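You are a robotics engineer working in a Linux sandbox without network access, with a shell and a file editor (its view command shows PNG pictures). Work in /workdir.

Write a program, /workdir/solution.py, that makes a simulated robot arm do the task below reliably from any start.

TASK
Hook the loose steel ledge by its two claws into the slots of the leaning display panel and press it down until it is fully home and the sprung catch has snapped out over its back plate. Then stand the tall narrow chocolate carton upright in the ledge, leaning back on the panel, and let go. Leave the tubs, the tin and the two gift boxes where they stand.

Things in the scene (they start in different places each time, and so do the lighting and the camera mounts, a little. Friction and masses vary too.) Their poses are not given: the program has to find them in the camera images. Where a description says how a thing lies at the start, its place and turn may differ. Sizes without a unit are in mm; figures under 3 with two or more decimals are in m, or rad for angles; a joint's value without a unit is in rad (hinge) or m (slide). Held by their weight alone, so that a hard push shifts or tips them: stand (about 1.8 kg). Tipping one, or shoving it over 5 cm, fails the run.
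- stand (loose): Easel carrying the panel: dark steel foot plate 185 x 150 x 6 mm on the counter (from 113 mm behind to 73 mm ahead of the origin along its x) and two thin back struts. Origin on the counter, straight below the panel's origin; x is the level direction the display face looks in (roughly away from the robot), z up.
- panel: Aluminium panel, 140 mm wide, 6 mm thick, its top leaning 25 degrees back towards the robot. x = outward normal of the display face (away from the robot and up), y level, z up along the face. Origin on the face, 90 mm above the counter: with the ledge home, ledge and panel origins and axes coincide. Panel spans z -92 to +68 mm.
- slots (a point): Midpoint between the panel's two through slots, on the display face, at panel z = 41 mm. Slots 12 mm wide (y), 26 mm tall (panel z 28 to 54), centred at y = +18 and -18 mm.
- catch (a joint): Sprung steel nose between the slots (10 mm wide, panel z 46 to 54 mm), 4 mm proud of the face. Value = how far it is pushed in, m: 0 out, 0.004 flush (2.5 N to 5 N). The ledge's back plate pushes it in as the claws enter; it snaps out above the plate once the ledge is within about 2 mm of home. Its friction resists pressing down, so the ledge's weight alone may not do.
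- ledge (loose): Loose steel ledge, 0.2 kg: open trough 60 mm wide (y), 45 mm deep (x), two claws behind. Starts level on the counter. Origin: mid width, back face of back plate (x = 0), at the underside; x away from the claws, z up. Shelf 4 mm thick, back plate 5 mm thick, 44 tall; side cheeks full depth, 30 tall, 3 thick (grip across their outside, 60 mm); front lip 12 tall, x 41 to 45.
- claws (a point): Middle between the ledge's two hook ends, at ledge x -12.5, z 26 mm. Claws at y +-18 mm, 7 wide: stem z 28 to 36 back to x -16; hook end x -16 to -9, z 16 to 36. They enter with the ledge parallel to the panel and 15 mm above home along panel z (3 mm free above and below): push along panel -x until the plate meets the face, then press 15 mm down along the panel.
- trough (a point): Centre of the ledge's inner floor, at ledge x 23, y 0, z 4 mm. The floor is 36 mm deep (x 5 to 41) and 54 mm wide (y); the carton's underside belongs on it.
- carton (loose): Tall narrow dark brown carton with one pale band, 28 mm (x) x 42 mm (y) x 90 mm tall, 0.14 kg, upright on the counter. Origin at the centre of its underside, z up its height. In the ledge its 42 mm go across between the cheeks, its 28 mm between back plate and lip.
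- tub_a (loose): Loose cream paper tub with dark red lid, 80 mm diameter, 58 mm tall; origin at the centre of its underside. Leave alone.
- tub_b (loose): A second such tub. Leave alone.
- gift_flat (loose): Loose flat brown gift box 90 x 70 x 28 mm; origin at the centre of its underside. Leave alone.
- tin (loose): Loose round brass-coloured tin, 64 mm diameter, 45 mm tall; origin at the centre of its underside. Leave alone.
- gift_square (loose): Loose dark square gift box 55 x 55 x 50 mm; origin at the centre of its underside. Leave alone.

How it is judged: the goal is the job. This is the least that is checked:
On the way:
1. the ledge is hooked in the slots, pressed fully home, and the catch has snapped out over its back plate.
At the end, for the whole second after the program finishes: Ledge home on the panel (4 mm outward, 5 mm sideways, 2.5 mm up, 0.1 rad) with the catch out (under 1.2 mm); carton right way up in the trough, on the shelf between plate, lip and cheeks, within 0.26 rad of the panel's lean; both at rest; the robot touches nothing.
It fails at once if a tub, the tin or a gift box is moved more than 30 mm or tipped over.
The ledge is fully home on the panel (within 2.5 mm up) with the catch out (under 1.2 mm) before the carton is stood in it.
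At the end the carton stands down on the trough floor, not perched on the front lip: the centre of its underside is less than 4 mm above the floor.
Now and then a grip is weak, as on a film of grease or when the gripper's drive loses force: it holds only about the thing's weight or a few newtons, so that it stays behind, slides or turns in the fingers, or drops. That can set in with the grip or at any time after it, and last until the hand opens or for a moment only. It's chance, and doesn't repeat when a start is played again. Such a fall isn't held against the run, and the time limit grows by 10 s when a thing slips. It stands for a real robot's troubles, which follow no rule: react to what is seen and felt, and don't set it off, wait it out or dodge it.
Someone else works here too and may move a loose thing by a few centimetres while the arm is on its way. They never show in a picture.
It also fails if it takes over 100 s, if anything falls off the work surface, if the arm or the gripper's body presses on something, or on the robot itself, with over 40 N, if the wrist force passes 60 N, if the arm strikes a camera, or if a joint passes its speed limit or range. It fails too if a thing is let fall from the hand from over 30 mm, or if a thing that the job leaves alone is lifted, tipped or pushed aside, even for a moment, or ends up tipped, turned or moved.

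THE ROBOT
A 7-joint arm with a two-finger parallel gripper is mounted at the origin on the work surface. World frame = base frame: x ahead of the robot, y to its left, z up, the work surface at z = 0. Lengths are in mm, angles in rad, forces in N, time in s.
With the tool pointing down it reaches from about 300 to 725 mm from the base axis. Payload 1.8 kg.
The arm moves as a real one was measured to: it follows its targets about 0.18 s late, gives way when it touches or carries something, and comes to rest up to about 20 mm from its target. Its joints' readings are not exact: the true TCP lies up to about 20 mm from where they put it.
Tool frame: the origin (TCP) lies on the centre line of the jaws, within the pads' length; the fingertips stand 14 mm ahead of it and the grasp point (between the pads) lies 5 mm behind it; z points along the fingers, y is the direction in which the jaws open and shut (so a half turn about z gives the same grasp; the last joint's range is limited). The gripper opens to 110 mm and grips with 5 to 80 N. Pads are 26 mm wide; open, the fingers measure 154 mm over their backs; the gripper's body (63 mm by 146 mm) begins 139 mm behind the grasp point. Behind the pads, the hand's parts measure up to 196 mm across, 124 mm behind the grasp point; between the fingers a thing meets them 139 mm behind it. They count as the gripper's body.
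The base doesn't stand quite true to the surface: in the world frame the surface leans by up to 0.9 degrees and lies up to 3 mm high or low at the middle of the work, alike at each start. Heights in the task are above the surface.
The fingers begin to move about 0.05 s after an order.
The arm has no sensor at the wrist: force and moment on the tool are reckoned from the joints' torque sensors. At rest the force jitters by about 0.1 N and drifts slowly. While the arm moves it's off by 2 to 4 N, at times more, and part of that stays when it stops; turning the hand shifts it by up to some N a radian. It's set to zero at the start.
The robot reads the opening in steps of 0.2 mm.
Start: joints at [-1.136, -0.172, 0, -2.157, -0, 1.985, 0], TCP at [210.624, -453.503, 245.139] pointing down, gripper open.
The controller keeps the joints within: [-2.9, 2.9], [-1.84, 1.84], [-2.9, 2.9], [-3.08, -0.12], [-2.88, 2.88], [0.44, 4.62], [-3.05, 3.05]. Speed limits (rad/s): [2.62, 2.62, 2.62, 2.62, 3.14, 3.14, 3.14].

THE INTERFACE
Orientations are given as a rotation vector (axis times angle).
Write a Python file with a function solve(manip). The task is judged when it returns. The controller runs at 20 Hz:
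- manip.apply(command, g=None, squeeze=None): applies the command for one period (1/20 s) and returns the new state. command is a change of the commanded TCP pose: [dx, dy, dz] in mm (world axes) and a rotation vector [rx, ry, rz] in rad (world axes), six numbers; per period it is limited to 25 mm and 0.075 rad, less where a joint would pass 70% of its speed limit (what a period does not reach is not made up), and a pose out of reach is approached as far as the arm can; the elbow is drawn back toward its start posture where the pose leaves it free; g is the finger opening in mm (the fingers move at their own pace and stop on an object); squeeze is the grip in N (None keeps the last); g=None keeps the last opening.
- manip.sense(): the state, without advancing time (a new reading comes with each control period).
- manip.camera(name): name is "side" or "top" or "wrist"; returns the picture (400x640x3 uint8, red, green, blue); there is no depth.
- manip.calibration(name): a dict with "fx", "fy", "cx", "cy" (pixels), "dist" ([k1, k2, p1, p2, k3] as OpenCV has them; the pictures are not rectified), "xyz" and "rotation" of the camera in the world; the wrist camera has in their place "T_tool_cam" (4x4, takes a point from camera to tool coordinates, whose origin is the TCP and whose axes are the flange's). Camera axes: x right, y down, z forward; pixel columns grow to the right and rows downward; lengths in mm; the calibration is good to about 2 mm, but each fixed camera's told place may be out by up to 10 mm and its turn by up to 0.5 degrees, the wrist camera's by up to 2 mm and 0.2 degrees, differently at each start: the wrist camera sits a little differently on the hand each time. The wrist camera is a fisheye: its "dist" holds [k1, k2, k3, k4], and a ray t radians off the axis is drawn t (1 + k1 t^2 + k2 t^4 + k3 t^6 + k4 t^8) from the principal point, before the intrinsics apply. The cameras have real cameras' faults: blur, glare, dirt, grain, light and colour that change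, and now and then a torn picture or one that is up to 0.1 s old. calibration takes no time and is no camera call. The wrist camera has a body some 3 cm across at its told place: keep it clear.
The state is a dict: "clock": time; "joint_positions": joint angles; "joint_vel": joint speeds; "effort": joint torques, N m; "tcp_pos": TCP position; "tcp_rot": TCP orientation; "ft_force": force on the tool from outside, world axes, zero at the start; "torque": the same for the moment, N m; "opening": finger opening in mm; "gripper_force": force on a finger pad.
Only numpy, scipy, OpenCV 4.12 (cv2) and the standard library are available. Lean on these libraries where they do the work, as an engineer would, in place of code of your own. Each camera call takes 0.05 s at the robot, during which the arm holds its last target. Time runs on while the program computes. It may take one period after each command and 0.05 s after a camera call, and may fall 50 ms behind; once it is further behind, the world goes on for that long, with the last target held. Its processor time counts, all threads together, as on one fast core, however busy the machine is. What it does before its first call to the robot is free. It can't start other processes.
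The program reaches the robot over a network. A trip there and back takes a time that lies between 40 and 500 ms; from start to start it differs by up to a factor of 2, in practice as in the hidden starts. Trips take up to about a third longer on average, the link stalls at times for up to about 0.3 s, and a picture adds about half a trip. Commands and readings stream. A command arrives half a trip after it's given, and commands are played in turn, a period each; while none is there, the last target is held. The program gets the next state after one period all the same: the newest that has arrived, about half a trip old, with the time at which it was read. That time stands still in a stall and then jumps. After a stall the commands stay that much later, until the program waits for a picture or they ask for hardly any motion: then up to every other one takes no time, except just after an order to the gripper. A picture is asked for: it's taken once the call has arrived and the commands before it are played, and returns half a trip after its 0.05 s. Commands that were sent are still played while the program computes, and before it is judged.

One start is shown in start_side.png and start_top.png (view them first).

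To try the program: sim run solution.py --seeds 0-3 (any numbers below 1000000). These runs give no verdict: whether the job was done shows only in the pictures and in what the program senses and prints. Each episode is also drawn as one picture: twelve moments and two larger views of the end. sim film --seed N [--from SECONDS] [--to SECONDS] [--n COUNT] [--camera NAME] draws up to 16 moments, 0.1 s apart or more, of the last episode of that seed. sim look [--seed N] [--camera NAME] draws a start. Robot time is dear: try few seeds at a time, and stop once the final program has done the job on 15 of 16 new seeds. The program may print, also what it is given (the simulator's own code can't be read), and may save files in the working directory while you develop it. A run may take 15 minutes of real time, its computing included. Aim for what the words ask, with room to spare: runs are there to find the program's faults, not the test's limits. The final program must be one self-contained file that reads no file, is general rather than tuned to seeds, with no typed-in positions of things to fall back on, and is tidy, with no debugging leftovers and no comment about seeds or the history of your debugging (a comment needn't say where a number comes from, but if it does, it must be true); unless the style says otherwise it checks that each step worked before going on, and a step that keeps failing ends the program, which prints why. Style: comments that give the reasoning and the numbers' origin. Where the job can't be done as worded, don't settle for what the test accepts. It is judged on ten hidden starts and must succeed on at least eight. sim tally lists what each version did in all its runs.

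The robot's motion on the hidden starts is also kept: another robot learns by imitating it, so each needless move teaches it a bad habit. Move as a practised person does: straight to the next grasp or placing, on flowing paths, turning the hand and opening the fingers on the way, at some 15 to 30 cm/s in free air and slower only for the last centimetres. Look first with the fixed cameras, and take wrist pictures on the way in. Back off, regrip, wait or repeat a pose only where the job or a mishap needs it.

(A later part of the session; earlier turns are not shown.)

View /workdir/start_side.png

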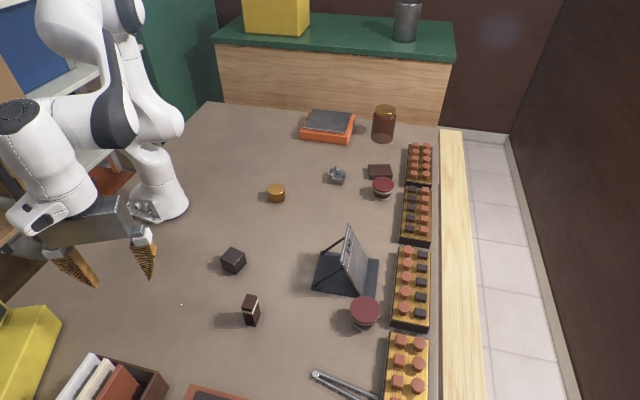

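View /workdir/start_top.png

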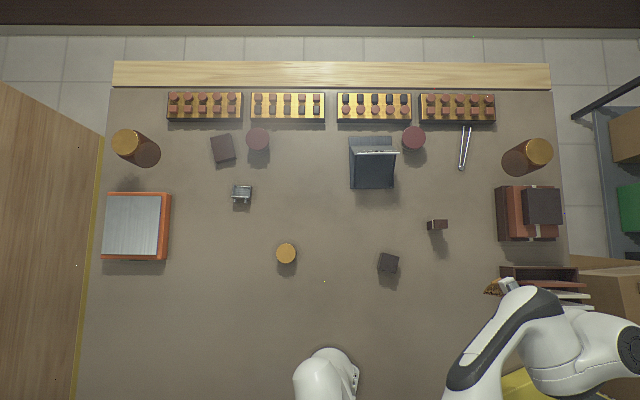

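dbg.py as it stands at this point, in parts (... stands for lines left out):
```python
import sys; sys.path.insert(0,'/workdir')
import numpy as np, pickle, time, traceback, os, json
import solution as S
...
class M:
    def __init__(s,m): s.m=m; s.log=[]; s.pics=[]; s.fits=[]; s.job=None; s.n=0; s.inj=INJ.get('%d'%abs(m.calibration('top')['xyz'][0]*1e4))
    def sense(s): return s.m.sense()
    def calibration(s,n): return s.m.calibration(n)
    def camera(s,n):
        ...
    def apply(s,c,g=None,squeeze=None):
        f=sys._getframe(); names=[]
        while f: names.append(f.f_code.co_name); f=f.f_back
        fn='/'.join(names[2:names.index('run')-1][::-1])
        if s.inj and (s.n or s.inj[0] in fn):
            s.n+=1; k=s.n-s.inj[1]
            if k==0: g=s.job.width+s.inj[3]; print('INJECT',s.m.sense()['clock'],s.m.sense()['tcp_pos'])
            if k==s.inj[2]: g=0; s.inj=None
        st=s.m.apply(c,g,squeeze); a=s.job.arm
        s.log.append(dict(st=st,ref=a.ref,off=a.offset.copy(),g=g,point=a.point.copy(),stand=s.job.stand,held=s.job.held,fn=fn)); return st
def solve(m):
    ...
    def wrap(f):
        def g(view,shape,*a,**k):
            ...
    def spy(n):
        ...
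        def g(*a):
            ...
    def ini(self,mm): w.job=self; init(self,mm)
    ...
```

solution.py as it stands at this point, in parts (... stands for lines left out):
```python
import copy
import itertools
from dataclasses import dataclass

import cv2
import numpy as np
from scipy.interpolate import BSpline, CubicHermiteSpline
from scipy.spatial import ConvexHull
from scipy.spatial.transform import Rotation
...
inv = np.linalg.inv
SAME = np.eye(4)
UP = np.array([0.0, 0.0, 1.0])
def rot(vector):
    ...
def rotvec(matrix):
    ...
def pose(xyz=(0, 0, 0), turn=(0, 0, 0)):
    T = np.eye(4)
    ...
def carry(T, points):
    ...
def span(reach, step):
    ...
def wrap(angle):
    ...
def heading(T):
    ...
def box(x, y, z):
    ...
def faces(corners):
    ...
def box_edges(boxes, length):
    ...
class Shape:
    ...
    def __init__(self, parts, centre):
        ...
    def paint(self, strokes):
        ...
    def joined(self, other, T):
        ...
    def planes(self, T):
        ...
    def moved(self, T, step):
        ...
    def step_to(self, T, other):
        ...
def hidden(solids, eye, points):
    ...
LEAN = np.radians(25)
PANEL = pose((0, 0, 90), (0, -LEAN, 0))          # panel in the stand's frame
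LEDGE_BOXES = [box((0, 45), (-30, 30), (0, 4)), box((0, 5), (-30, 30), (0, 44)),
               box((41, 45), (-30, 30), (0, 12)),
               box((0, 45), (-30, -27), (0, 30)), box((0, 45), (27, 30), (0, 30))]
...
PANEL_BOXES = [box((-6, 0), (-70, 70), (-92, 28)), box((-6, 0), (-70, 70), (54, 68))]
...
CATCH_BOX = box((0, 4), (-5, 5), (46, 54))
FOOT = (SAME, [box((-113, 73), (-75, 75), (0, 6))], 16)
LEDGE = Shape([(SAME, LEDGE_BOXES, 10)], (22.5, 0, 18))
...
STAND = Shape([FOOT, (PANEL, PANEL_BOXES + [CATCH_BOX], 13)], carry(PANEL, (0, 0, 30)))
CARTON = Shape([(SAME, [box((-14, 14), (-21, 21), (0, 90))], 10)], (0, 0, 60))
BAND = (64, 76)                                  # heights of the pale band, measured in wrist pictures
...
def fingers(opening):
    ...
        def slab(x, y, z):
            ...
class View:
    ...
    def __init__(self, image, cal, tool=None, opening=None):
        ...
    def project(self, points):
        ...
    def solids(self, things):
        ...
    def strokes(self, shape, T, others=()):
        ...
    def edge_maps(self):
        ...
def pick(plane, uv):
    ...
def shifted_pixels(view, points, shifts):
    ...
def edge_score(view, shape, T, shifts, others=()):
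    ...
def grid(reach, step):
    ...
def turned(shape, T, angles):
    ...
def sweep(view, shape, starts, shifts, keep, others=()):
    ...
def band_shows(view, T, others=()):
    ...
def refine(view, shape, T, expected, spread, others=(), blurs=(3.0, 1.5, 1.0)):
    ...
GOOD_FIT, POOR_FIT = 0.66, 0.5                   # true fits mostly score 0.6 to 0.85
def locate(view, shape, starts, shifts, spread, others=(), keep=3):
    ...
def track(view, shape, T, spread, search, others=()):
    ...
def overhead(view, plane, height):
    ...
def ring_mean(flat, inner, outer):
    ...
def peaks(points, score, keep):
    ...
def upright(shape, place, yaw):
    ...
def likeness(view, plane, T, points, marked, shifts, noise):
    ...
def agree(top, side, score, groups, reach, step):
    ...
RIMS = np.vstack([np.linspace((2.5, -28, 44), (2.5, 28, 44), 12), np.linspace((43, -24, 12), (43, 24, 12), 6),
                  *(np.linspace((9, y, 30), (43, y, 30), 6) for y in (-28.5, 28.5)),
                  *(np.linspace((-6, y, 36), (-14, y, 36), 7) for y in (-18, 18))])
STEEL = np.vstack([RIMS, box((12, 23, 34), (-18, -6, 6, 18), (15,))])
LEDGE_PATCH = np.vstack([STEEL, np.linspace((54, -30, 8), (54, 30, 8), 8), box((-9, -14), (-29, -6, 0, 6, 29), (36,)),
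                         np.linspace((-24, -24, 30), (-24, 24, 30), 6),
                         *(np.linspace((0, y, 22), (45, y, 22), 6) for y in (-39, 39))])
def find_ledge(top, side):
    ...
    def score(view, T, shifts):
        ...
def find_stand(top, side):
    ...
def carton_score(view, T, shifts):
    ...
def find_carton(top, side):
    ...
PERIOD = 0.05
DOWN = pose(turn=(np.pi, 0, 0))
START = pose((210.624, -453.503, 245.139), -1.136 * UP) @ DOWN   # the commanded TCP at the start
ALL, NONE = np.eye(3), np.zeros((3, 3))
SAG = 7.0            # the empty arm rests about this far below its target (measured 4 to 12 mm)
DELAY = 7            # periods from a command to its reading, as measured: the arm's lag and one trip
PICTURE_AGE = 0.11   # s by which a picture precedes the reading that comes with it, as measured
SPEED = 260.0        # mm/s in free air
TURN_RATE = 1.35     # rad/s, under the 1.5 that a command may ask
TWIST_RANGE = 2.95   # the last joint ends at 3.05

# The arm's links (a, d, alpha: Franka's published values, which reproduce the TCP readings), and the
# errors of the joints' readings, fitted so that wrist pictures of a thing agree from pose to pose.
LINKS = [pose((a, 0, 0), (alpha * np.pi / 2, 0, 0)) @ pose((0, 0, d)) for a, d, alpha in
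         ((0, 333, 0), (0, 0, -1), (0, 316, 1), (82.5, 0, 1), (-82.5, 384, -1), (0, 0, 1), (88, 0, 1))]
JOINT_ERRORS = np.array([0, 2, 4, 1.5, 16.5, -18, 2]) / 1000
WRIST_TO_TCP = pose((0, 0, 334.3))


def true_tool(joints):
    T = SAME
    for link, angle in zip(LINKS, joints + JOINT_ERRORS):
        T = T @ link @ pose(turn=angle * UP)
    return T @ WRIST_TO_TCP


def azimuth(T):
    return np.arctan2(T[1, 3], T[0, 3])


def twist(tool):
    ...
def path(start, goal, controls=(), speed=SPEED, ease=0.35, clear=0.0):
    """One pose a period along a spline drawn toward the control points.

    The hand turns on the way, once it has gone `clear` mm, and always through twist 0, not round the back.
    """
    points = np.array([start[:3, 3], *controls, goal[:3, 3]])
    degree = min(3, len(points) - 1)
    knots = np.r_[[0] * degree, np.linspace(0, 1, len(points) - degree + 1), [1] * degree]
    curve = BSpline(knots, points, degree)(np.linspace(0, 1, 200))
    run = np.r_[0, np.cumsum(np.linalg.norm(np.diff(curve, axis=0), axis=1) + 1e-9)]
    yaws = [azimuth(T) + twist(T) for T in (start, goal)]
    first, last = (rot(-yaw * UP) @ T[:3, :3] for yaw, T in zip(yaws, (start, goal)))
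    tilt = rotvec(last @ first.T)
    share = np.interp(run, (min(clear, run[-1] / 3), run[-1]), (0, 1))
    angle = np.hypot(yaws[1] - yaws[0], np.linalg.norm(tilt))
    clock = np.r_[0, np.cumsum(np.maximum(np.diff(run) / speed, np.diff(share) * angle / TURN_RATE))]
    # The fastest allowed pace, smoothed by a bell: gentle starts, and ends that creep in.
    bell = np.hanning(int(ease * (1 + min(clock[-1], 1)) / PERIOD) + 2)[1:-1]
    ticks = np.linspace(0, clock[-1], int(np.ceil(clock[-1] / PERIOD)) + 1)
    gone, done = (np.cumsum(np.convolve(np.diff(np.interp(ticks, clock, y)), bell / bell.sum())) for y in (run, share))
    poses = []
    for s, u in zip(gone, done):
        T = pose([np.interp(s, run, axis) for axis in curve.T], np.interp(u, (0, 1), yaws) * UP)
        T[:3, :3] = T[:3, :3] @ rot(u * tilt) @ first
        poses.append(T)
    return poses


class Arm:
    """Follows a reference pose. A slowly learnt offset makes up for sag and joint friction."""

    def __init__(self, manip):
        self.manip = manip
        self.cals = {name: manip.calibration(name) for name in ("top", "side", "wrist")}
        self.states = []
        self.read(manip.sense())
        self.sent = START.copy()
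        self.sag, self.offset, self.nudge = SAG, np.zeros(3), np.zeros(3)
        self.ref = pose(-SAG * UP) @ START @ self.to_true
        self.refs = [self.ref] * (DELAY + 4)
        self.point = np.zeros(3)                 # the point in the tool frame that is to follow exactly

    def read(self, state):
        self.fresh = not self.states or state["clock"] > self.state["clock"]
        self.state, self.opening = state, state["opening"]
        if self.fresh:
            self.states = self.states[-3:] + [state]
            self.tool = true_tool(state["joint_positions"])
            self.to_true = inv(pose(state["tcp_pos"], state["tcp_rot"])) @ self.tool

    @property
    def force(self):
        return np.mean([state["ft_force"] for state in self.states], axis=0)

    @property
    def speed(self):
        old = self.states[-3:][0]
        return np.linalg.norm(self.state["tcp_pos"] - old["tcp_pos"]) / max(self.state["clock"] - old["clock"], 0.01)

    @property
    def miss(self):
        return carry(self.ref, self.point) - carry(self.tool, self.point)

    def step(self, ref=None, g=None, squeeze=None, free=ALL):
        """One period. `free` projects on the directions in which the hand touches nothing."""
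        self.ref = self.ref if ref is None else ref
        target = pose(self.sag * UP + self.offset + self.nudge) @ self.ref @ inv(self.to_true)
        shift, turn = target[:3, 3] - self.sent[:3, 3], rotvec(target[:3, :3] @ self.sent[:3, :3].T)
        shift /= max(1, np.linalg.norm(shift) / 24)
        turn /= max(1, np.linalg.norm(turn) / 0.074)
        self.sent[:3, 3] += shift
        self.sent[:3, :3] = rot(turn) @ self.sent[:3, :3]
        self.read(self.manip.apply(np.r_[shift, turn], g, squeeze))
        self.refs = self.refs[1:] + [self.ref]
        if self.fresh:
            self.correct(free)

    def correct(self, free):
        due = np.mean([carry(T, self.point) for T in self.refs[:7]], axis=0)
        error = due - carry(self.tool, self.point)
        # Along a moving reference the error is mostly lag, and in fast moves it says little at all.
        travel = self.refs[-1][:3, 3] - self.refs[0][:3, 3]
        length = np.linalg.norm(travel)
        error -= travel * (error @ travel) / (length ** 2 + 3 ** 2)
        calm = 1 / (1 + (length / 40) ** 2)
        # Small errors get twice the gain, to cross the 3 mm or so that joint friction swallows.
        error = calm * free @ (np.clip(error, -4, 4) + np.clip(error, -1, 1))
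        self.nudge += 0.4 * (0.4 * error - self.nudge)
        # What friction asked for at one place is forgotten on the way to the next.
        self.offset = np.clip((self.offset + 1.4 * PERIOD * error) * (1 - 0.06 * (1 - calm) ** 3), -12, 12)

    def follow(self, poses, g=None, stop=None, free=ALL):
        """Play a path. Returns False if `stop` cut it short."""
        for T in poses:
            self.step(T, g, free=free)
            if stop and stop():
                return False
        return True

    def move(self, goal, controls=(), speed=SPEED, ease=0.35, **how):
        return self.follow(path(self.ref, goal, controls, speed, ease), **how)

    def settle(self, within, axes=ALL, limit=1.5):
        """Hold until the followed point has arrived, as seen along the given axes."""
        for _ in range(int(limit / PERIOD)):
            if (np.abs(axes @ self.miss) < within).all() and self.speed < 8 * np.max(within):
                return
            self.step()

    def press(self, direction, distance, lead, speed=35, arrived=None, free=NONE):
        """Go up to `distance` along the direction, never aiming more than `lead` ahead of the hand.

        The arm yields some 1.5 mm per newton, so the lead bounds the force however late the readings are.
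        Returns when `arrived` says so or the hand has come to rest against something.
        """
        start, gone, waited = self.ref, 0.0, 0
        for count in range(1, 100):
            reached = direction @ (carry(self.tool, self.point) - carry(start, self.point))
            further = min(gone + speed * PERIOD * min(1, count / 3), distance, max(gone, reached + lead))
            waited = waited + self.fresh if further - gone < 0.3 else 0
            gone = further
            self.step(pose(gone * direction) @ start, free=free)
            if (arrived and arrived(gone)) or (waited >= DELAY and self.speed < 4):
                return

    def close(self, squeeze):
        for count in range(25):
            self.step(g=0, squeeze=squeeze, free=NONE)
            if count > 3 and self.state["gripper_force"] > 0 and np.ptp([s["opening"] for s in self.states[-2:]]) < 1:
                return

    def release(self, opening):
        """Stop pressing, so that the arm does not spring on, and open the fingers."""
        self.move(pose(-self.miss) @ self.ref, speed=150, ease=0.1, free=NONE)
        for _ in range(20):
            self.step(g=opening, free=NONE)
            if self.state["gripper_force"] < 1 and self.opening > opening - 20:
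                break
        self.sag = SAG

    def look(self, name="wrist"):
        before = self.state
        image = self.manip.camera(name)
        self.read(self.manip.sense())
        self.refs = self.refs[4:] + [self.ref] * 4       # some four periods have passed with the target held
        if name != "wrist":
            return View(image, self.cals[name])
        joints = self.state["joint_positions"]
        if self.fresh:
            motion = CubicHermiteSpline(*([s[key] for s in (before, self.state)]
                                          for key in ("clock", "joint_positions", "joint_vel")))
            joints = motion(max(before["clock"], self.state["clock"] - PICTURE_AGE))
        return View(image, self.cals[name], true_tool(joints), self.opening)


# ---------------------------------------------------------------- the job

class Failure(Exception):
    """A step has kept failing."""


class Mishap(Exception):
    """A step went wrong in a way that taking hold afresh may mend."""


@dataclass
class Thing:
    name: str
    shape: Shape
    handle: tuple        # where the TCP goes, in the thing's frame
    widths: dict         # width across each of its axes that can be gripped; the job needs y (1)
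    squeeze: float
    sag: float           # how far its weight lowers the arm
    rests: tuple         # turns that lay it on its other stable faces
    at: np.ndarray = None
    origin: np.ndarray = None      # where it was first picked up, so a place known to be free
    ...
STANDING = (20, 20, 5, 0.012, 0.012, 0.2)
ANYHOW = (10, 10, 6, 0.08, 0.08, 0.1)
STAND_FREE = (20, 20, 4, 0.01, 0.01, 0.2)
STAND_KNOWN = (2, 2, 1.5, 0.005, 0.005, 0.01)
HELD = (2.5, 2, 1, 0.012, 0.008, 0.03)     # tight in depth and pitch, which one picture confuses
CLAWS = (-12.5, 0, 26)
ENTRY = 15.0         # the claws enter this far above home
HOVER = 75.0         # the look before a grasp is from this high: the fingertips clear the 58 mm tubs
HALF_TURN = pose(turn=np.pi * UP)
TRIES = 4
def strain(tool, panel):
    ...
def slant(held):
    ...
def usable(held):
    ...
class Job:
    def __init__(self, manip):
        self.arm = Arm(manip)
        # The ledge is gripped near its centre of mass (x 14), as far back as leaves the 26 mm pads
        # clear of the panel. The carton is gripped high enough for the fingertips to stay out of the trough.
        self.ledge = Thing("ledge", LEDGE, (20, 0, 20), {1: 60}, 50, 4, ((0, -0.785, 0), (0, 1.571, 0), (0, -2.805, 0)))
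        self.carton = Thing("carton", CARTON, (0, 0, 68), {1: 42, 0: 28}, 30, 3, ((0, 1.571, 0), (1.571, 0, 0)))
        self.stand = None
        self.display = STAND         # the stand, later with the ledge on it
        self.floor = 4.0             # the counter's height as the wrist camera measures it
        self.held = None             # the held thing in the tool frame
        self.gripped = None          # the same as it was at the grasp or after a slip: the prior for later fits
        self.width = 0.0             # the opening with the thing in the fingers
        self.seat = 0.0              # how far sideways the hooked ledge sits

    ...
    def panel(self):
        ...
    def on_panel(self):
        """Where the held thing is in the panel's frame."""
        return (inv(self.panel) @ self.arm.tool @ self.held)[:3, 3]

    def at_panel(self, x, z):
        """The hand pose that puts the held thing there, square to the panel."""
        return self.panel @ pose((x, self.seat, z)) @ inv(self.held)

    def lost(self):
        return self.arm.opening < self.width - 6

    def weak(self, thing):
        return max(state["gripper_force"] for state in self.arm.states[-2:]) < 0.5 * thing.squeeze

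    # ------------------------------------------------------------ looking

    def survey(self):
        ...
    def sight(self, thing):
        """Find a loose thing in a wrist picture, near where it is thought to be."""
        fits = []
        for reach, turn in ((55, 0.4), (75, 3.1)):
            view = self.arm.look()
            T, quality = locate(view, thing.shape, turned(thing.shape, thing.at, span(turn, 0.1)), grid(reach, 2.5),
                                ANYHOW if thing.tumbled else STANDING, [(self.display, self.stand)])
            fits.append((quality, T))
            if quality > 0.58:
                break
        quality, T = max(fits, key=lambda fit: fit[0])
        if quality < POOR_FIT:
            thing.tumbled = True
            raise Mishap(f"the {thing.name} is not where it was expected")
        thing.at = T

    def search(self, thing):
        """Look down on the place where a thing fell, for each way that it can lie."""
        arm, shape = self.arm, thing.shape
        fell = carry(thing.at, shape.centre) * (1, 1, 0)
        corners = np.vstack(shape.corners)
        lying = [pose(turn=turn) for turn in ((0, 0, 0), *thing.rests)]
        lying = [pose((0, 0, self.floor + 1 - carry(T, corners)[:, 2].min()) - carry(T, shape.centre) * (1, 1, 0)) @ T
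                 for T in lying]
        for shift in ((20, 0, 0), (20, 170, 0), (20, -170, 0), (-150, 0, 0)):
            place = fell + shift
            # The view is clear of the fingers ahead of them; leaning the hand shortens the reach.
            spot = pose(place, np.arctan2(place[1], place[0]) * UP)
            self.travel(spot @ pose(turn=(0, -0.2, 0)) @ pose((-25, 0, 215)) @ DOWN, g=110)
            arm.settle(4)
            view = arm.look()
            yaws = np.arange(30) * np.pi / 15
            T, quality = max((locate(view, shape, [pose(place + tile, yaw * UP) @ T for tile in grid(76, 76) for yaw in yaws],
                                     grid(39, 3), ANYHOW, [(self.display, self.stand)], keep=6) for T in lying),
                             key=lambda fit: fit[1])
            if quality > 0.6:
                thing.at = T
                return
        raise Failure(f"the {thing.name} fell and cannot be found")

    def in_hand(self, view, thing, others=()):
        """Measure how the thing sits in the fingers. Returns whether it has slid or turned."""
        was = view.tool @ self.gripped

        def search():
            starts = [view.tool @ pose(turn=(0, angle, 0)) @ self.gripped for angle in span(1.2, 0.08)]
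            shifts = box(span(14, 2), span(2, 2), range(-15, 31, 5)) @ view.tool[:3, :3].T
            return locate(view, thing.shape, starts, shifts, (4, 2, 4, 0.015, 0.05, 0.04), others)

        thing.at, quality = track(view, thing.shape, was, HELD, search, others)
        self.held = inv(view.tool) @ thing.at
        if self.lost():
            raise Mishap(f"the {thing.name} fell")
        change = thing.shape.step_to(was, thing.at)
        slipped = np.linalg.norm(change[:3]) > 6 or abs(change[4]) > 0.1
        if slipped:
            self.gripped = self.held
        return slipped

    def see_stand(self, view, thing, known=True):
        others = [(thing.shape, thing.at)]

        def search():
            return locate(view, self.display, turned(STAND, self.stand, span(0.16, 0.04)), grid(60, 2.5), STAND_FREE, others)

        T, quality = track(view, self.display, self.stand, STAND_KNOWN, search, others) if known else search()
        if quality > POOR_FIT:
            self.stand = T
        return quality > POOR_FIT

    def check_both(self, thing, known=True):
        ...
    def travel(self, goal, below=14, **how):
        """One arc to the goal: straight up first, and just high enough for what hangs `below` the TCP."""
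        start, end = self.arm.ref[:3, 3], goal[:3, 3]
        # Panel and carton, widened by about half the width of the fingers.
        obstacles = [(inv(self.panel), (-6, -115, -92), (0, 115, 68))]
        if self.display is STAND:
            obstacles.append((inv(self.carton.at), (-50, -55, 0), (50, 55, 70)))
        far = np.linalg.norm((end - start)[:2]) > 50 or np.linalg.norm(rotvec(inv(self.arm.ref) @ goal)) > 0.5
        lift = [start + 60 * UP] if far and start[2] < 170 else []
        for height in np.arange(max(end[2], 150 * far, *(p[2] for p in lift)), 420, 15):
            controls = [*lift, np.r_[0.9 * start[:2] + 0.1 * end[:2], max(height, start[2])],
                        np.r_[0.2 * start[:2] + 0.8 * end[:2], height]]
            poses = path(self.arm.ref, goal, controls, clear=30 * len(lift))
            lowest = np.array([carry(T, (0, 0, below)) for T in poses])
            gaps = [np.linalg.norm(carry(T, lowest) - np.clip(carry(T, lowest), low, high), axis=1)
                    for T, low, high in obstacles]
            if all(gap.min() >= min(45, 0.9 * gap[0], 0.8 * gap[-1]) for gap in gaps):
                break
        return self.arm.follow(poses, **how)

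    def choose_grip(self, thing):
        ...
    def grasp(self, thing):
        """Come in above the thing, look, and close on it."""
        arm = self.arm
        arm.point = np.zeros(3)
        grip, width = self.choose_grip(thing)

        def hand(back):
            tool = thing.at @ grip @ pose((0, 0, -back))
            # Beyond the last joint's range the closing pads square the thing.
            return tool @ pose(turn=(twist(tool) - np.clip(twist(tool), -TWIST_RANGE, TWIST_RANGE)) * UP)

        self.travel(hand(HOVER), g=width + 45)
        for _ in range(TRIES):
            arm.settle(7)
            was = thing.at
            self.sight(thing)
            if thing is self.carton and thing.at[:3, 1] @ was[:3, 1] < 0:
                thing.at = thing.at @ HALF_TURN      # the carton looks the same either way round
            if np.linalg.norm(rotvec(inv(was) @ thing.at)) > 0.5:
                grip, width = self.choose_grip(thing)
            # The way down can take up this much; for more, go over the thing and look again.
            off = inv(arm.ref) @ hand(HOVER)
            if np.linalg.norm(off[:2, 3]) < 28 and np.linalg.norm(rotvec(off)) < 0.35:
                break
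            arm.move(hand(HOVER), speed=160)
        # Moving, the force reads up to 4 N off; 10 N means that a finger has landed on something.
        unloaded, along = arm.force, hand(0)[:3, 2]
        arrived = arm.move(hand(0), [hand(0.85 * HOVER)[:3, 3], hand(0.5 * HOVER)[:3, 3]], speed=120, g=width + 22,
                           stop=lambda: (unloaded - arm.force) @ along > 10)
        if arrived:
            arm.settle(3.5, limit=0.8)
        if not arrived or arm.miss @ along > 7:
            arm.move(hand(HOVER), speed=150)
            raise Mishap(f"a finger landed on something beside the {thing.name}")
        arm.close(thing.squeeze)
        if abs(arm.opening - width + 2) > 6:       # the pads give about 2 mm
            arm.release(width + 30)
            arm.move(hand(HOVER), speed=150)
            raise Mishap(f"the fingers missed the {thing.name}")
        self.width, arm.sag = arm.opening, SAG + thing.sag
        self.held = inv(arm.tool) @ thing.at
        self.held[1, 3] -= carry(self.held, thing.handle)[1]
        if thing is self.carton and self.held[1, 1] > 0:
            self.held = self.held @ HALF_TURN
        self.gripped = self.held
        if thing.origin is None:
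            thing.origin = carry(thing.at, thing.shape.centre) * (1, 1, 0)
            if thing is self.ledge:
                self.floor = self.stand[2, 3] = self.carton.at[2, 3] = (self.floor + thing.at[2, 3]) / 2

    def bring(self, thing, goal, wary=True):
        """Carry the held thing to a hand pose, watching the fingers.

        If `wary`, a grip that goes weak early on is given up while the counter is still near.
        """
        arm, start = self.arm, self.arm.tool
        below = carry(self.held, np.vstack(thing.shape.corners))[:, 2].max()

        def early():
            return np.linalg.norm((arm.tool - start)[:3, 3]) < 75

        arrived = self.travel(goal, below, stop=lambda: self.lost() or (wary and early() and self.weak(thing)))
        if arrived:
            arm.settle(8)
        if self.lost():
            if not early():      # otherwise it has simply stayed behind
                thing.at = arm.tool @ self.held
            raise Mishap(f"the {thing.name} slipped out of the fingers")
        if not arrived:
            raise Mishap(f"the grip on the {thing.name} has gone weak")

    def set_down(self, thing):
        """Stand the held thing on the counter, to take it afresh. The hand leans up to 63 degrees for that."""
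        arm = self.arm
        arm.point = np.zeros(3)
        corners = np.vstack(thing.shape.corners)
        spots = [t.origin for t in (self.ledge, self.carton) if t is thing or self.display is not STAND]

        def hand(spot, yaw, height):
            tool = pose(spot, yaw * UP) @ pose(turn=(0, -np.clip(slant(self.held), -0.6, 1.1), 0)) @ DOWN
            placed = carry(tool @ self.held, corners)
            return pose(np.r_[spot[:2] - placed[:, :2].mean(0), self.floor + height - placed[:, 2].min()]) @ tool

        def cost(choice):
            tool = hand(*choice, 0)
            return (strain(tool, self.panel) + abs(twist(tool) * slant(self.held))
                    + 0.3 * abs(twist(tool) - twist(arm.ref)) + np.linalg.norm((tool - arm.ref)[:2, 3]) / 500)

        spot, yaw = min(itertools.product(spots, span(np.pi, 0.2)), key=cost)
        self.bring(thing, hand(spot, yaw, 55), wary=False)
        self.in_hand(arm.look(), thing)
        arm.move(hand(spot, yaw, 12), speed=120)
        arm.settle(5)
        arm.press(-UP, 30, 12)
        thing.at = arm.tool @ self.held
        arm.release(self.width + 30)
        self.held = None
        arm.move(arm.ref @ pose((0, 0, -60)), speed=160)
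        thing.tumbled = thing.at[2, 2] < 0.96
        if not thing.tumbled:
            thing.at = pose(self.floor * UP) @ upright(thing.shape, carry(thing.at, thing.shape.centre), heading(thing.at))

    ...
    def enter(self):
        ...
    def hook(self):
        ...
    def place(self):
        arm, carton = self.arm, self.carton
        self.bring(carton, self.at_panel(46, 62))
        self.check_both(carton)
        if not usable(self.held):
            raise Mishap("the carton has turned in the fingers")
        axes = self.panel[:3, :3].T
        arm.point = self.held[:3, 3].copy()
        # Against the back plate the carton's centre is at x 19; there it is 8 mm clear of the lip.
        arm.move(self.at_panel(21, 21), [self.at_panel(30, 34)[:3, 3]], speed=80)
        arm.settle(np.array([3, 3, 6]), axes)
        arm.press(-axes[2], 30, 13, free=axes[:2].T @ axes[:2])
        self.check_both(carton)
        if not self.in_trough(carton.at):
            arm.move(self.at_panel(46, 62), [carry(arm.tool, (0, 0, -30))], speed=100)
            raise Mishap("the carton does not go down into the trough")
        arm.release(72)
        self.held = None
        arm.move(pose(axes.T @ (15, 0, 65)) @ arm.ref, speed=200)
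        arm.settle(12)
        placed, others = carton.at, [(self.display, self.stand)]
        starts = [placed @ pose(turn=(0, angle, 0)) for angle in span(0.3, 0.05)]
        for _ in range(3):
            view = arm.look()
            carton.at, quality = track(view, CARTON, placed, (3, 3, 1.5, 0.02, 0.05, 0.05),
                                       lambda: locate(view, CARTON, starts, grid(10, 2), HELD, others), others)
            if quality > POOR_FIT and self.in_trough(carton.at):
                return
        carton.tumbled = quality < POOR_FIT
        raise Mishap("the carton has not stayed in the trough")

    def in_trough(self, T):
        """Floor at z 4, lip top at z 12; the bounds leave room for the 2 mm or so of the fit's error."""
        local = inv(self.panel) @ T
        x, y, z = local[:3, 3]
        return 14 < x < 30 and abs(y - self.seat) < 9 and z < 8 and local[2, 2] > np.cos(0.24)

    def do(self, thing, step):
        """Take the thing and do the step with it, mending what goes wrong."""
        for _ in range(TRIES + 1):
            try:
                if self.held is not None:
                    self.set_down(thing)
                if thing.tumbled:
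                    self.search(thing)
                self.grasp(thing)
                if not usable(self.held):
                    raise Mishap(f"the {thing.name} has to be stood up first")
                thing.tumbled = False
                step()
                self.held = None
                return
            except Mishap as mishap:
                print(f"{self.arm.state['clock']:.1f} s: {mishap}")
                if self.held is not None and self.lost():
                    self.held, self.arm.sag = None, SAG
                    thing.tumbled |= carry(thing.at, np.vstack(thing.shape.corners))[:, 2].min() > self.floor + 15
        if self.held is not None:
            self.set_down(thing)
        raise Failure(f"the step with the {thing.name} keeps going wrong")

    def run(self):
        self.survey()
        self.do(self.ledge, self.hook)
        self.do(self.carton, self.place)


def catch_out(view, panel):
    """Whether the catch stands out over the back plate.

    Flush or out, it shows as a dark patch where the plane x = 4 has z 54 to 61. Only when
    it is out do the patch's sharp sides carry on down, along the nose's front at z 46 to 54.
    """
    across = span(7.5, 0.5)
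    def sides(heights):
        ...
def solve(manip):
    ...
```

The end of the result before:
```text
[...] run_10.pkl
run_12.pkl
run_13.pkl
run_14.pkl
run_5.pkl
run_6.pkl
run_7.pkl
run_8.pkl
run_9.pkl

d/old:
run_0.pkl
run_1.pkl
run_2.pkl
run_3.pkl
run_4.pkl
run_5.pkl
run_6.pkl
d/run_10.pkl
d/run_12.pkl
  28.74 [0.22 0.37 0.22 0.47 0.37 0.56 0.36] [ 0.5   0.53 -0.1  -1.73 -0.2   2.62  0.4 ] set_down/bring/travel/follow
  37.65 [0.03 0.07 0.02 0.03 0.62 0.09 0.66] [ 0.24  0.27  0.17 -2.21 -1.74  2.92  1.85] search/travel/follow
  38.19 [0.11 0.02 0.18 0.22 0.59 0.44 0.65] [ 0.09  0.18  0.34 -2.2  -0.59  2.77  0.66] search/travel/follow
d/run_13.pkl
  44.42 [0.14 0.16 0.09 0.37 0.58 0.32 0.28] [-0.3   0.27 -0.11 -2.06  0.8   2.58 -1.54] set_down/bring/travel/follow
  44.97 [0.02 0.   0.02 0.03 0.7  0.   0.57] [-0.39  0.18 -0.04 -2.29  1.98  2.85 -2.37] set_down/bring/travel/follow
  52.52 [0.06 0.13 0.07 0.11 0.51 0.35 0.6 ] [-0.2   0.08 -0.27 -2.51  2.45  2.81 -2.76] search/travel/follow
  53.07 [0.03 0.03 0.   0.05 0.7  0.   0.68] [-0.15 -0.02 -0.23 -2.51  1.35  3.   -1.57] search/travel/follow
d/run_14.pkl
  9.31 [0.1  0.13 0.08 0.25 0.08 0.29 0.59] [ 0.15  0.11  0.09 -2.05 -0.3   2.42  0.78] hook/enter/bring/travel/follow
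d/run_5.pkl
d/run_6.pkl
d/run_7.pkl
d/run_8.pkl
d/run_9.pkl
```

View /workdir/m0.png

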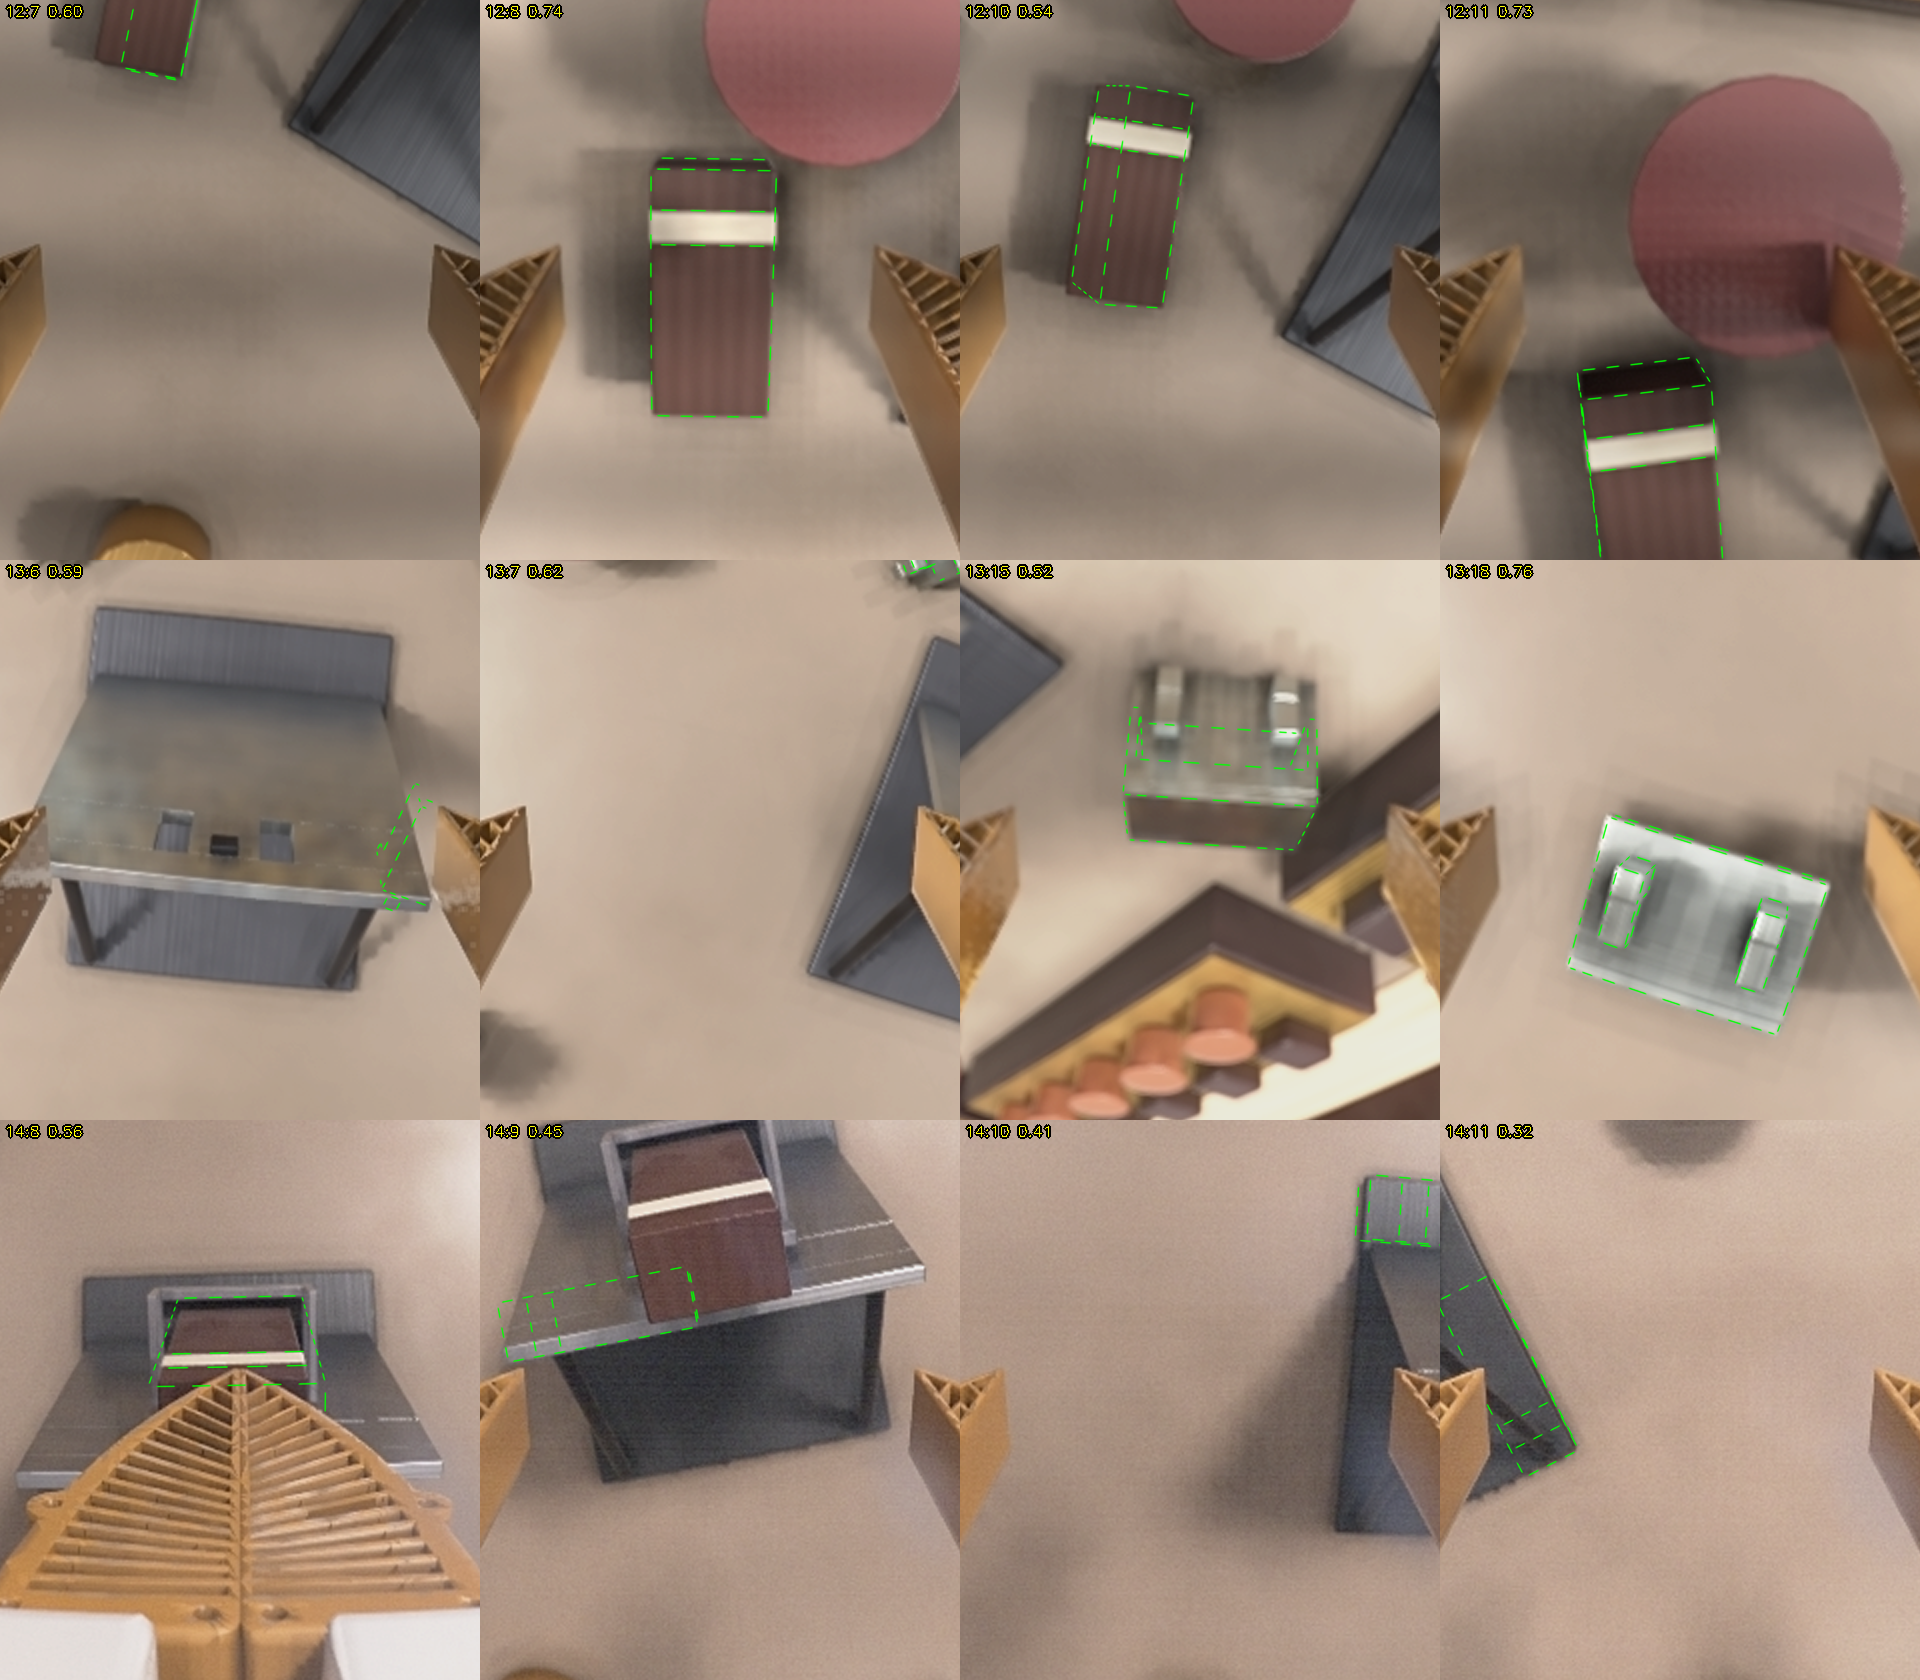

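```bash
cd /workdir && cp p_arm.py d/old/p_arm.py && cp p_job.py d/old/p_job.py && cat > ed1.py <<'E'
import re
s=open('p_arm.py').read()
def rep(a,b):
    global s
    assert s.count(a)==1,(s.count(a),a); s=s.replace(a,b)
rep('''TWIST_RANGE =''','''JOINT_RATES = 0.55 * np.array([2.62] * 4 + [3.14] * 3)   # the controller cuts commands short at 70%
TWIST_RANGE =''')
rep('''def true_tool(joints):
    T = SAME
    for link, angle in zip(LINKS, joints + JOINT_ERRORS):
        T = T @ link @ pose(turn=angle * UP)
    return T @ WRIST_TO_TCP
''','''def joint_frames(joints):
    steps = [link @ pose(turn=angle * UP) for link, angle in zip(LINKS, joints + JOINT_ERRORS)]
    return np.array(list(itertools.accumulate(steps, np.matmul)))


def true_tool(joints):
    return joint_frames(joints)[-1] @ WRIST_TO_TCP


def joint_step(joints, start, end):
    """The least joint motion that makes a small move of the hand."""
    frames = joint_frames(joints)
    axes, tcp = frames[:, :3, 2], (frames[-1] @ WRIST_TO_TCP)[:3, 3]
    jacobian = np.hstack([np.cross(axes, tcp - frames[:, :3, 3]), axes]).T
    return np.linalg.lstsq(jacobian, np.r_[(end - start)[:3, 3], rotvec(end @ inv(start))], rcond=None)[0]
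''')
a=s.index('def path('); b=s.index('class Arm:')
s=s[:a]+'''class Path:
    """A spline drawn toward the control points.

    The hand turns on the way, once it has gone `clear` mm, and always through twist 0, not round the back.
    """

    def __init__(self, start, goal, controls=(), clear=0.0):
        points = np.array([start[:3, 3], *controls, goal[:3, 3]])
        degree = min(3, len(points) - 1)
        knots = np.r_[[0] * degree, np.linspace(0, 1, len(points) - degree + 1), [1] * degree]
        self.curve = BSpline(knots, points, degree)(np.linspace(0, 1, 200))
        self.run = np.r_[0, np.cumsum(np.linalg.norm(np.diff(self.curve, axis=0), axis=1) + 1e-9)]
        self.yaws = [azimuth(T) + twist(T) for T in (start, goal)]
        self.first, last = (rot(-yaw * UP) @ T[:3, :3] for yaw, T in zip(self.yaws, (start, goal)))
        self.tilt = rotvec(last @ self.first.T)
        length = self.run[-1]
        self.gone = np.linspace(0, length, int(np.clip(length / 15, 4, 30)))
        self.turned = np.interp(self.gone, (min(clear, length / 3), length), (0, 1))
        self.samples = list(map(self.pose, self.gone, self.turned))

    def pose(self, gone, turned):
        T = pose([np.interp(gone, self.run, axis) for axis in self.curve.T], np.interp(turned, (0, 1), self.yaws) * UP)
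        T[:3, :3] = T[:3, :3] @ rot(turned * self.tilt) @ self.first
        return T

    def timed(self, joints, speed, ease):
        """One pose a period: the fastest allowed pace, smoothed by a bell for gentle starts and ends."""
        angle = np.hypot(self.yaws[1] - self.yaws[0], np.linalg.norm(self.tilt))
        times = np.maximum(np.diff(self.gone) / speed, np.diff(self.turned) * angle / TURN_RATE)
        for i, ends in enumerate(zip(self.samples, self.samples[1:])):
            step = joint_step(joints, *ends)
            joints, times[i] = joints + step, max(times[i], np.max(np.abs(step) / JOINT_RATES))
        clock = np.r_[0, np.cumsum(times)]
        bell = np.hanning(int(ease * (1 + min(clock[-1], 1)) / PERIOD) + 2)[1:-1]
        ticks = np.linspace(0, clock[-1], int(np.ceil(clock[-1] / PERIOD)) + 1)
        return map(self.pose, *(np.cumsum(np.convolve(np.diff(np.interp(ticks, clock, y)), bell / bell.sum()))
                                for y in (self.gone, self.turned)))


def beyond(vector, slack):
    """The part of a vector that exceeds the given length."""
    return vector * max(0, 1 - slack / (np.linalg.norm(vector) + 1e-9))


'''+s[b:]
rep('''        self.point = np.zeros(3)                 # the point in the tool frame that is to follow exactly
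''','''        self.point = np.zeros(3)     # the point in the tool frame that is to follow exactly
        self.width = 0.0             # the opening while a thing is held, else 0
''')
rep('''        if self.fresh:
            self.correct(free)
''','''        if self.fresh:
            self.correct(free)
        self.check_hold()

    def check_hold(self):
        if self.opening < self.width - 6:
            self.width, self.sag = 0.0, SAG
            raise Dropped("it has slipped out of the fingers")
''')
rep('''(1 - 0.06 * (1 - calm) ** 3), -12, 12)
''','''(1 - 0.06 * (1 - calm) ** 3), -12, 12)
        # The controller does not say when it cuts a command short. It shows as a free arm coming to
        # rest further from the sum of the commands than sag and friction explain.
        if (free is ALL and calm > 0.9 and self.speed < 30 and np.linalg.norm(self.force) < 9
                and np.linalg.norm(rotvec(self.ref @ inv(self.refs[0]))) < 0.02):
            actual = pose(self.state["tcp_pos"] + self.sag * UP, self.state["tcp_rot"])
            self.sent[:3, 3] += 0.1 * beyond((actual - self.sent)[:3, 3], 15)
            self.sent[:3, :3] = rot(0.1 * beyond(rotvec(actual @ inv(self.sent)), 0.035)) @ self.sent[:3, :3]
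''')
a=s.index('    def follow('); b=s.index('    def settle(')
s=s[:a]+'''    def follow(self, path, speed=SPEED, ease=0.35, g=None, stop=None, free=ALL):
        """Play a path. Returns False if `stop` cut it short."""
        for T in path.timed(self.state["joint_positions"], speed, ease):
            self.step(T, g, free=free)
            if stop and stop():
                return False
        return True

    def move(self, goal, controls=(), **how):
        return self.follow(Path(self.ref, goal, controls), **how)

'''+s[b:]
rep('''        for _ in range(int(limit / PERIOD)):
            if (np.abs(axes @ self.miss) < within).all() and self.speed < 8 * np.max(within):
                return
''','''        for count in range(int(2 * limit / PERIOD)):
            square = np.linalg.norm(rotvec(self.ref @ inv(self.tool))) < 0.06
            there = (np.abs(axes @ self.miss) < within).all() and self.speed < 8 * np.max(within)
            if square and (there or count * PERIOD > limit):
                return
''')
rep('''        self.move(pose(-self.miss) @ self.ref, speed=150''','''        self.width = 0.0
        self.move(pose(-self.miss) @ self.ref, speed=150''')
rep('''        self.refs = self.refs[4:] + [self.ref] * 4       # some four periods have passed with the target held
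''','''        self.refs = self.refs[4:] + [self.ref] * 4       # some four periods have passed with the target held
        self.check_hold()
''')
exc='''class Failure(Exception):
    """A step has kept failing."""


class Mishap(Exception):
    """A step went wrong in a way that taking hold afresh may mend."""


'''
rep('def joint_frames(',exc+'''class Dropped(Mishap):
    """The fingers have closed on nothing."""


def joint_frames(''')
open('p_arm.py','w').write(s)

s=open('p_job.py').read()
rep(exc,'')
rep('''        self.width = 0.0             # the opening with the thing in the fingers
''','''        self.taken = None            # the hand's pose at the grasp
''')
rep('''    def lost(self):
        return self.arm.opening < self.width - 6
''','''    def just_lifted(self):
        return np.linalg.norm((self.arm.tool - self.taken)[:3, 3]) < 75
''')
rep('''    rests: tuple         # turns that lay it on its other stable faces
''','''    rests: tuple         # turns that lay it on its other stable faces
    home: tuple          # where it belongs, in the panel's frame
''')
rep('''        self.ledge = Thing("ledge", LEDGE, (20, 0, 20), {1: 60}, 50, 4, ((0, -0.785, 0), (0, 1.571, 0), (0, -2.805, 0)))
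        self.carton = Thing("carton", CARTON, (0, 0, 68), {1: 42, 0: 28}, 30, 3, ((0, 1.571, 0), (1.571, 0, 0)))
''','''        self.ledge = Thing("ledge", LEDGE, handle=(20, 0, 20), widths={1: 60}, squeeze=50, sag=4,
                           rests=((0, -0.785, 0), (0, 1.571, 0), (0, -2.805, 0)), home=(0, 0, 0))
        self.carton = Thing("carton", CARTON, handle=(0, 0, 68), widths={1: 42, 0: 28}, squeeze=30, sag=3,
                            rests=((0, 1.571, 0), (1.571, 0, 0)), home=(19, 0, 4))
''')
a=s.index('    def search(self'); b=s.index('    def in_hand(')
s=s[:a]+'''    def search(self, thing):
        """Look down on the place where a thing fell, for each way that it can lie, and then around it."""
        arm, shape, others = self.arm, thing.shape, [(self.display, self.stand)]
        fell = carry(thing.at, shape.centre) * (1, 1, 0)
        if np.linalg.norm(carry(inv(self.panel) @ thing.at, (0, 0, 0)) - thing.home) < 90:
            self.travel(self.panel @ pose(np.add(thing.home, (20, self.seat, 135))) @ DOWN, g=thing.widths[1] + 35)
            arm.settle(8)
            if self.seen_on_panel(thing, self.panel @ pose(np.add(thing.home, (0, self.seat, 0)))):
                return
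            fell = carry(self.stand, (90, 0, 0)) * (1, 1, 0)         # it has slid down the face
        corners = np.vstack(shape.corners)
        lying = [pose(turn=turn) for turn in ((0, 0, 0), *thing.rests)]
        lying = [pose((0, 0, self.floor + 1 - carry(T, corners)[:, 2].min()) - carry(T, shape.centre) * (1, 1, 0)) @ T
                 for T in lying]
        yaws = np.arange(30) * np.pi / 15
        places = [fell + shift for shift in ((20, 0, 0), (20, 150, 0), (20, -150, 0), (-130, 0, 0))]
        for _ in range(4):
            place = places.pop(0)
            # The view is clear of the fingers ahead of them; leaning the hand shortens the reach.
            spot = pose(place, np.arctan2(place[1], place[0]) * UP)
            self.travel(spot @ pose(turn=(0, -0.2, 0)) @ pose((-25, 0, 215)) @ DOWN, g=110)
            arm.settle(4)
            view = arm.look()
            fits = [locate(view, shape, [pose(place + tile, yaw * UP) @ T for tile in grid(76, 76) for yaw in yaws],
                           grid(39, 3), ANYHOW, others, keep=6) for T in lying]
            T, quality = max(fits, key=lambda fit: fit[1])
            if quality > GOOD_FIT:
                thing.at = T
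                return
            # A fair fit at the picture's edge deserves a look from straight above.
            centre = carry(T, shape.centre) * (1, 1, 0)
            if quality > 0.6 and np.linalg.norm(centre - place) > 50:
                places.insert(0, centre)
        raise Failure(f"the {thing.name} fell and cannot be found")

    def seen_on_panel(self, thing, expected):
        """Whether the thing, with the hand off it, sits on the panel at or near the expected pose."""
        others = [(self.display, self.stand)]
        starts = [expected @ pose(turn=(0, angle, 0)) for angle in span(0.3, 0.05)]
        shifts = box(span(10, 2), span(10, 2), (0, 5, 10, 15)) @ self.panel[:3, :3].T
        for _ in range(3):
            view = self.arm.look()
            T, quality = track(view, thing.shape, expected, (3, 3, 1.5, 0.02, 0.05, 0.05),
                               lambda: locate(view, thing.shape, starts, shifts, (4, 4, 3, 0.1, 0.1, 0.1), others), others)
            if quality > 0.55:
                thing.at = T
                return True
        return False

'''+s[b:]
rep('''        if self.lost():
            raise Mishap(f"the {thing.name} fell")
''','')
rep('''            poses = path(self.arm.ref, goal, controls, clear=30 * len(lift))
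            lowest = np.array([carry(T, (0, 0, below)) for T in poses])''','''            path = Path(self.arm.ref, goal, controls, clear=30 * len(lift))
            lowest = np.array([carry(T, (0, 0, below)) for T in path.samples])''')
rep('self.arm.follow(poses, **how)','self.arm.follow(path, **how)')
rep('self.width, arm.sag = arm.opening, SAG + thing.sag','arm.width, arm.sag, self.taken = arm.opening, SAG + thing.sag, arm.tool')
a=s.index('        arm, start = self.arm, self.arm.tool\n'); b=s.index('    def set_down(')
s=s[:a]+'''        below = carry(self.held, np.vstack(thing.shape.corners))[:, 2].max()
        if not self.travel(goal, below, stop=lambda: wary and self.just_lifted() and self.weak(thing)):
            raise Mishap("the grip has gone weak")
        self.arm.settle(8)

'''+s[b:]
rep('''        """Stand the held thing on the counter, to take it afresh. The hand leans up to 63 degrees for that."""''',
'''        """Put the held thing on the counter, to take it afresh.

        The hand leans up to 63 degrees to stand it up; if that is not enough, it is laid a quarter turn short.
        """''')
rep('''            tool = pose(spot, yaw * UP) @ pose(turn=(0, -np.clip(slant(self.held), -0.6, 1.1), 0)) @ DOWN
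''','''            lean = slant(self.held) - np.pi / 2 * (slant(self.held) > 1.33)
            tool = pose(spot, yaw * UP) @ pose(turn=(0, -np.clip(lean, -0.6, 1.1), 0)) @ DOWN
''')
rep('''            return (strain(tool, self.panel) + abs(twist(tool) * slant(self.held))
''','''            # Leaning is easiest across the arm's direction, now and for the next grasp.
            return (strain(tool, self.panel) + abs(abs(twist(tool)) - np.pi / 2) * abs(slant(self.held))
''')
rep('''        thing.at = arm.tool @ self.held
        arm.release(self.width + 30)''','''        thing.at = arm.tool @ self.held
        arm.release(arm.width + 30)''')
rep('''        thing.tumbled = thing.at[2, 2] < 0.96
        if not thing.tumbled:
            thing.at = pose(self.floor * UP) @ upright(thing.shape, carry(thing.at, thing.shape.centre), heading(thing.at))
''','''        # It settles on the nearest stable face, if there is one near.
        ups = [side * rot(turn)[2] for turn in thing.rests for side in ((1, -1) if thing is self.carton else (1,))]
        up = max(thing.at[:3, :3] @ up for up in ()) if False else max((thing.at[:3, :3] @ u for u in (UP, *ups)), key=lambda u: u[2])
        thing.tumbled = up[2] < np.cos(0.3)
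        if not thing.tumbled:
            centre = carry(thing.at, thing.shape.centre)
            thing.at = pose(centre, np.cross(up, UP)) @ pose(-centre) @ thing.at
            thing.at[2, 3] += self.floor - carry(thing.at, corners)[:, 2].min()
''')
rep("max(thing.at[:3, :3] @ up for up in ()) if False else ","")
a=s.index('        placed, others = carton.at'); b=s.index('    def in_trough(')
s=s[:a]+'''        carton.tumbled = not self.seen_on_panel(carton, carton.at)
        if carton.tumbled or not self.in_trough(carton.at):
            raise Mishap("the carton has not stayed in the trough")

'''+s[b:]
a=s.index('    def do(self'); b=s.index('    def run(')
s=s[:a]+'''    def do(self, thing, step):
        """Take the thing and do the step with it, mending what goes wrong."""
        for _ in range(TRIES + 2):
            try:
                if self.held is not None:
                    self.set_down(thing)
                if self.arm.state["clock"] > LAST_TRY:
                    raise Failure(f"no time is left for the {thing.name}")
                if thing.tumbled:
                    self.search(thing)
                    if thing is self.carton and self.in_trough(thing.at):
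                        return
                self.grasp(thing)
                thing.tumbled = False
                if not usable(self.held):
                    raise Mishap(f"the {thing.name} has to be stood up first")
                step()
                self.held = None
                return
            except Mishap as mishap:
                print(f"{self.arm.state['clock']:.1f} s, {thing.name}: {mishap}")
                if isinstance(mishap, Dropped):
                    # Lost just after the grasp, it has most likely stayed behind.
                    thing.tumbled = not self.just_lifted()
                    thing.at = (self.arm.tool if thing.tumbled else self.taken) @ self.held
                    self.held = None
        if self.held is not None:
            with contextlib.suppress(Mishap):
                self.set_down(thing)
        raise Failure(f"the step with the {thing.name} keeps going wrong")

'''+s[b:]
rep('TRIES = 4\n','TRIES = 4\nLAST_TRY = 92.0      # s; a grasp and its step take at least 10 s, and a slip adds 10 s to the 100\n')
rep("ANYHOW if thing.tumbled else STANDING","ANYHOW if thing.tumbled else STANDING")
open('p_job.py','w').write(s)
s=open('p_vis.py').read(); rep('import copy\n','import contextlib\nimport copy\n'); open('p_vis.py','w').write(s)
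s=open('dbg.py').read(); rep('s.job.width','s.job.arm.width'); open('dbg.py','w').write(s)
E
python ed1.py && cat p_vis.py p_fix.py p_arm.py p_job.py > solution.py && python - <<'E'
from solution import *
import time
q=np.array([-1.136,-.172,0,-2.157,0,1.985,0]);T=true_tool(q)
t=time.process_time(); p=Path(T,pose((600,0,200),(0,0,1))@DOWN,[(400,-300,300)]); t1=time.process_time(); L=list(p.timed(q,260,.35)); print(t1-t,time.process_time()-t1,len(L),L[-1].round(2))
p=Path(T,T); print(len(list(p.timed(q,260,.1))))
E
```

```text
0.0015384599999999082 0.008211326000000074 59 [[ 5.4e-01  8.4e-01  0.0e+00  6.0e+02]
 [ 8.4e-01 -5.4e-01 -0.0e+00 -0.0e+00]
 [ 0.0e+00  0.0e+00 -1.0e+00  2.0e+02]
 [ 0.0e+00  0.0e+00  0.0e+00  1.0e+00]]
2
```

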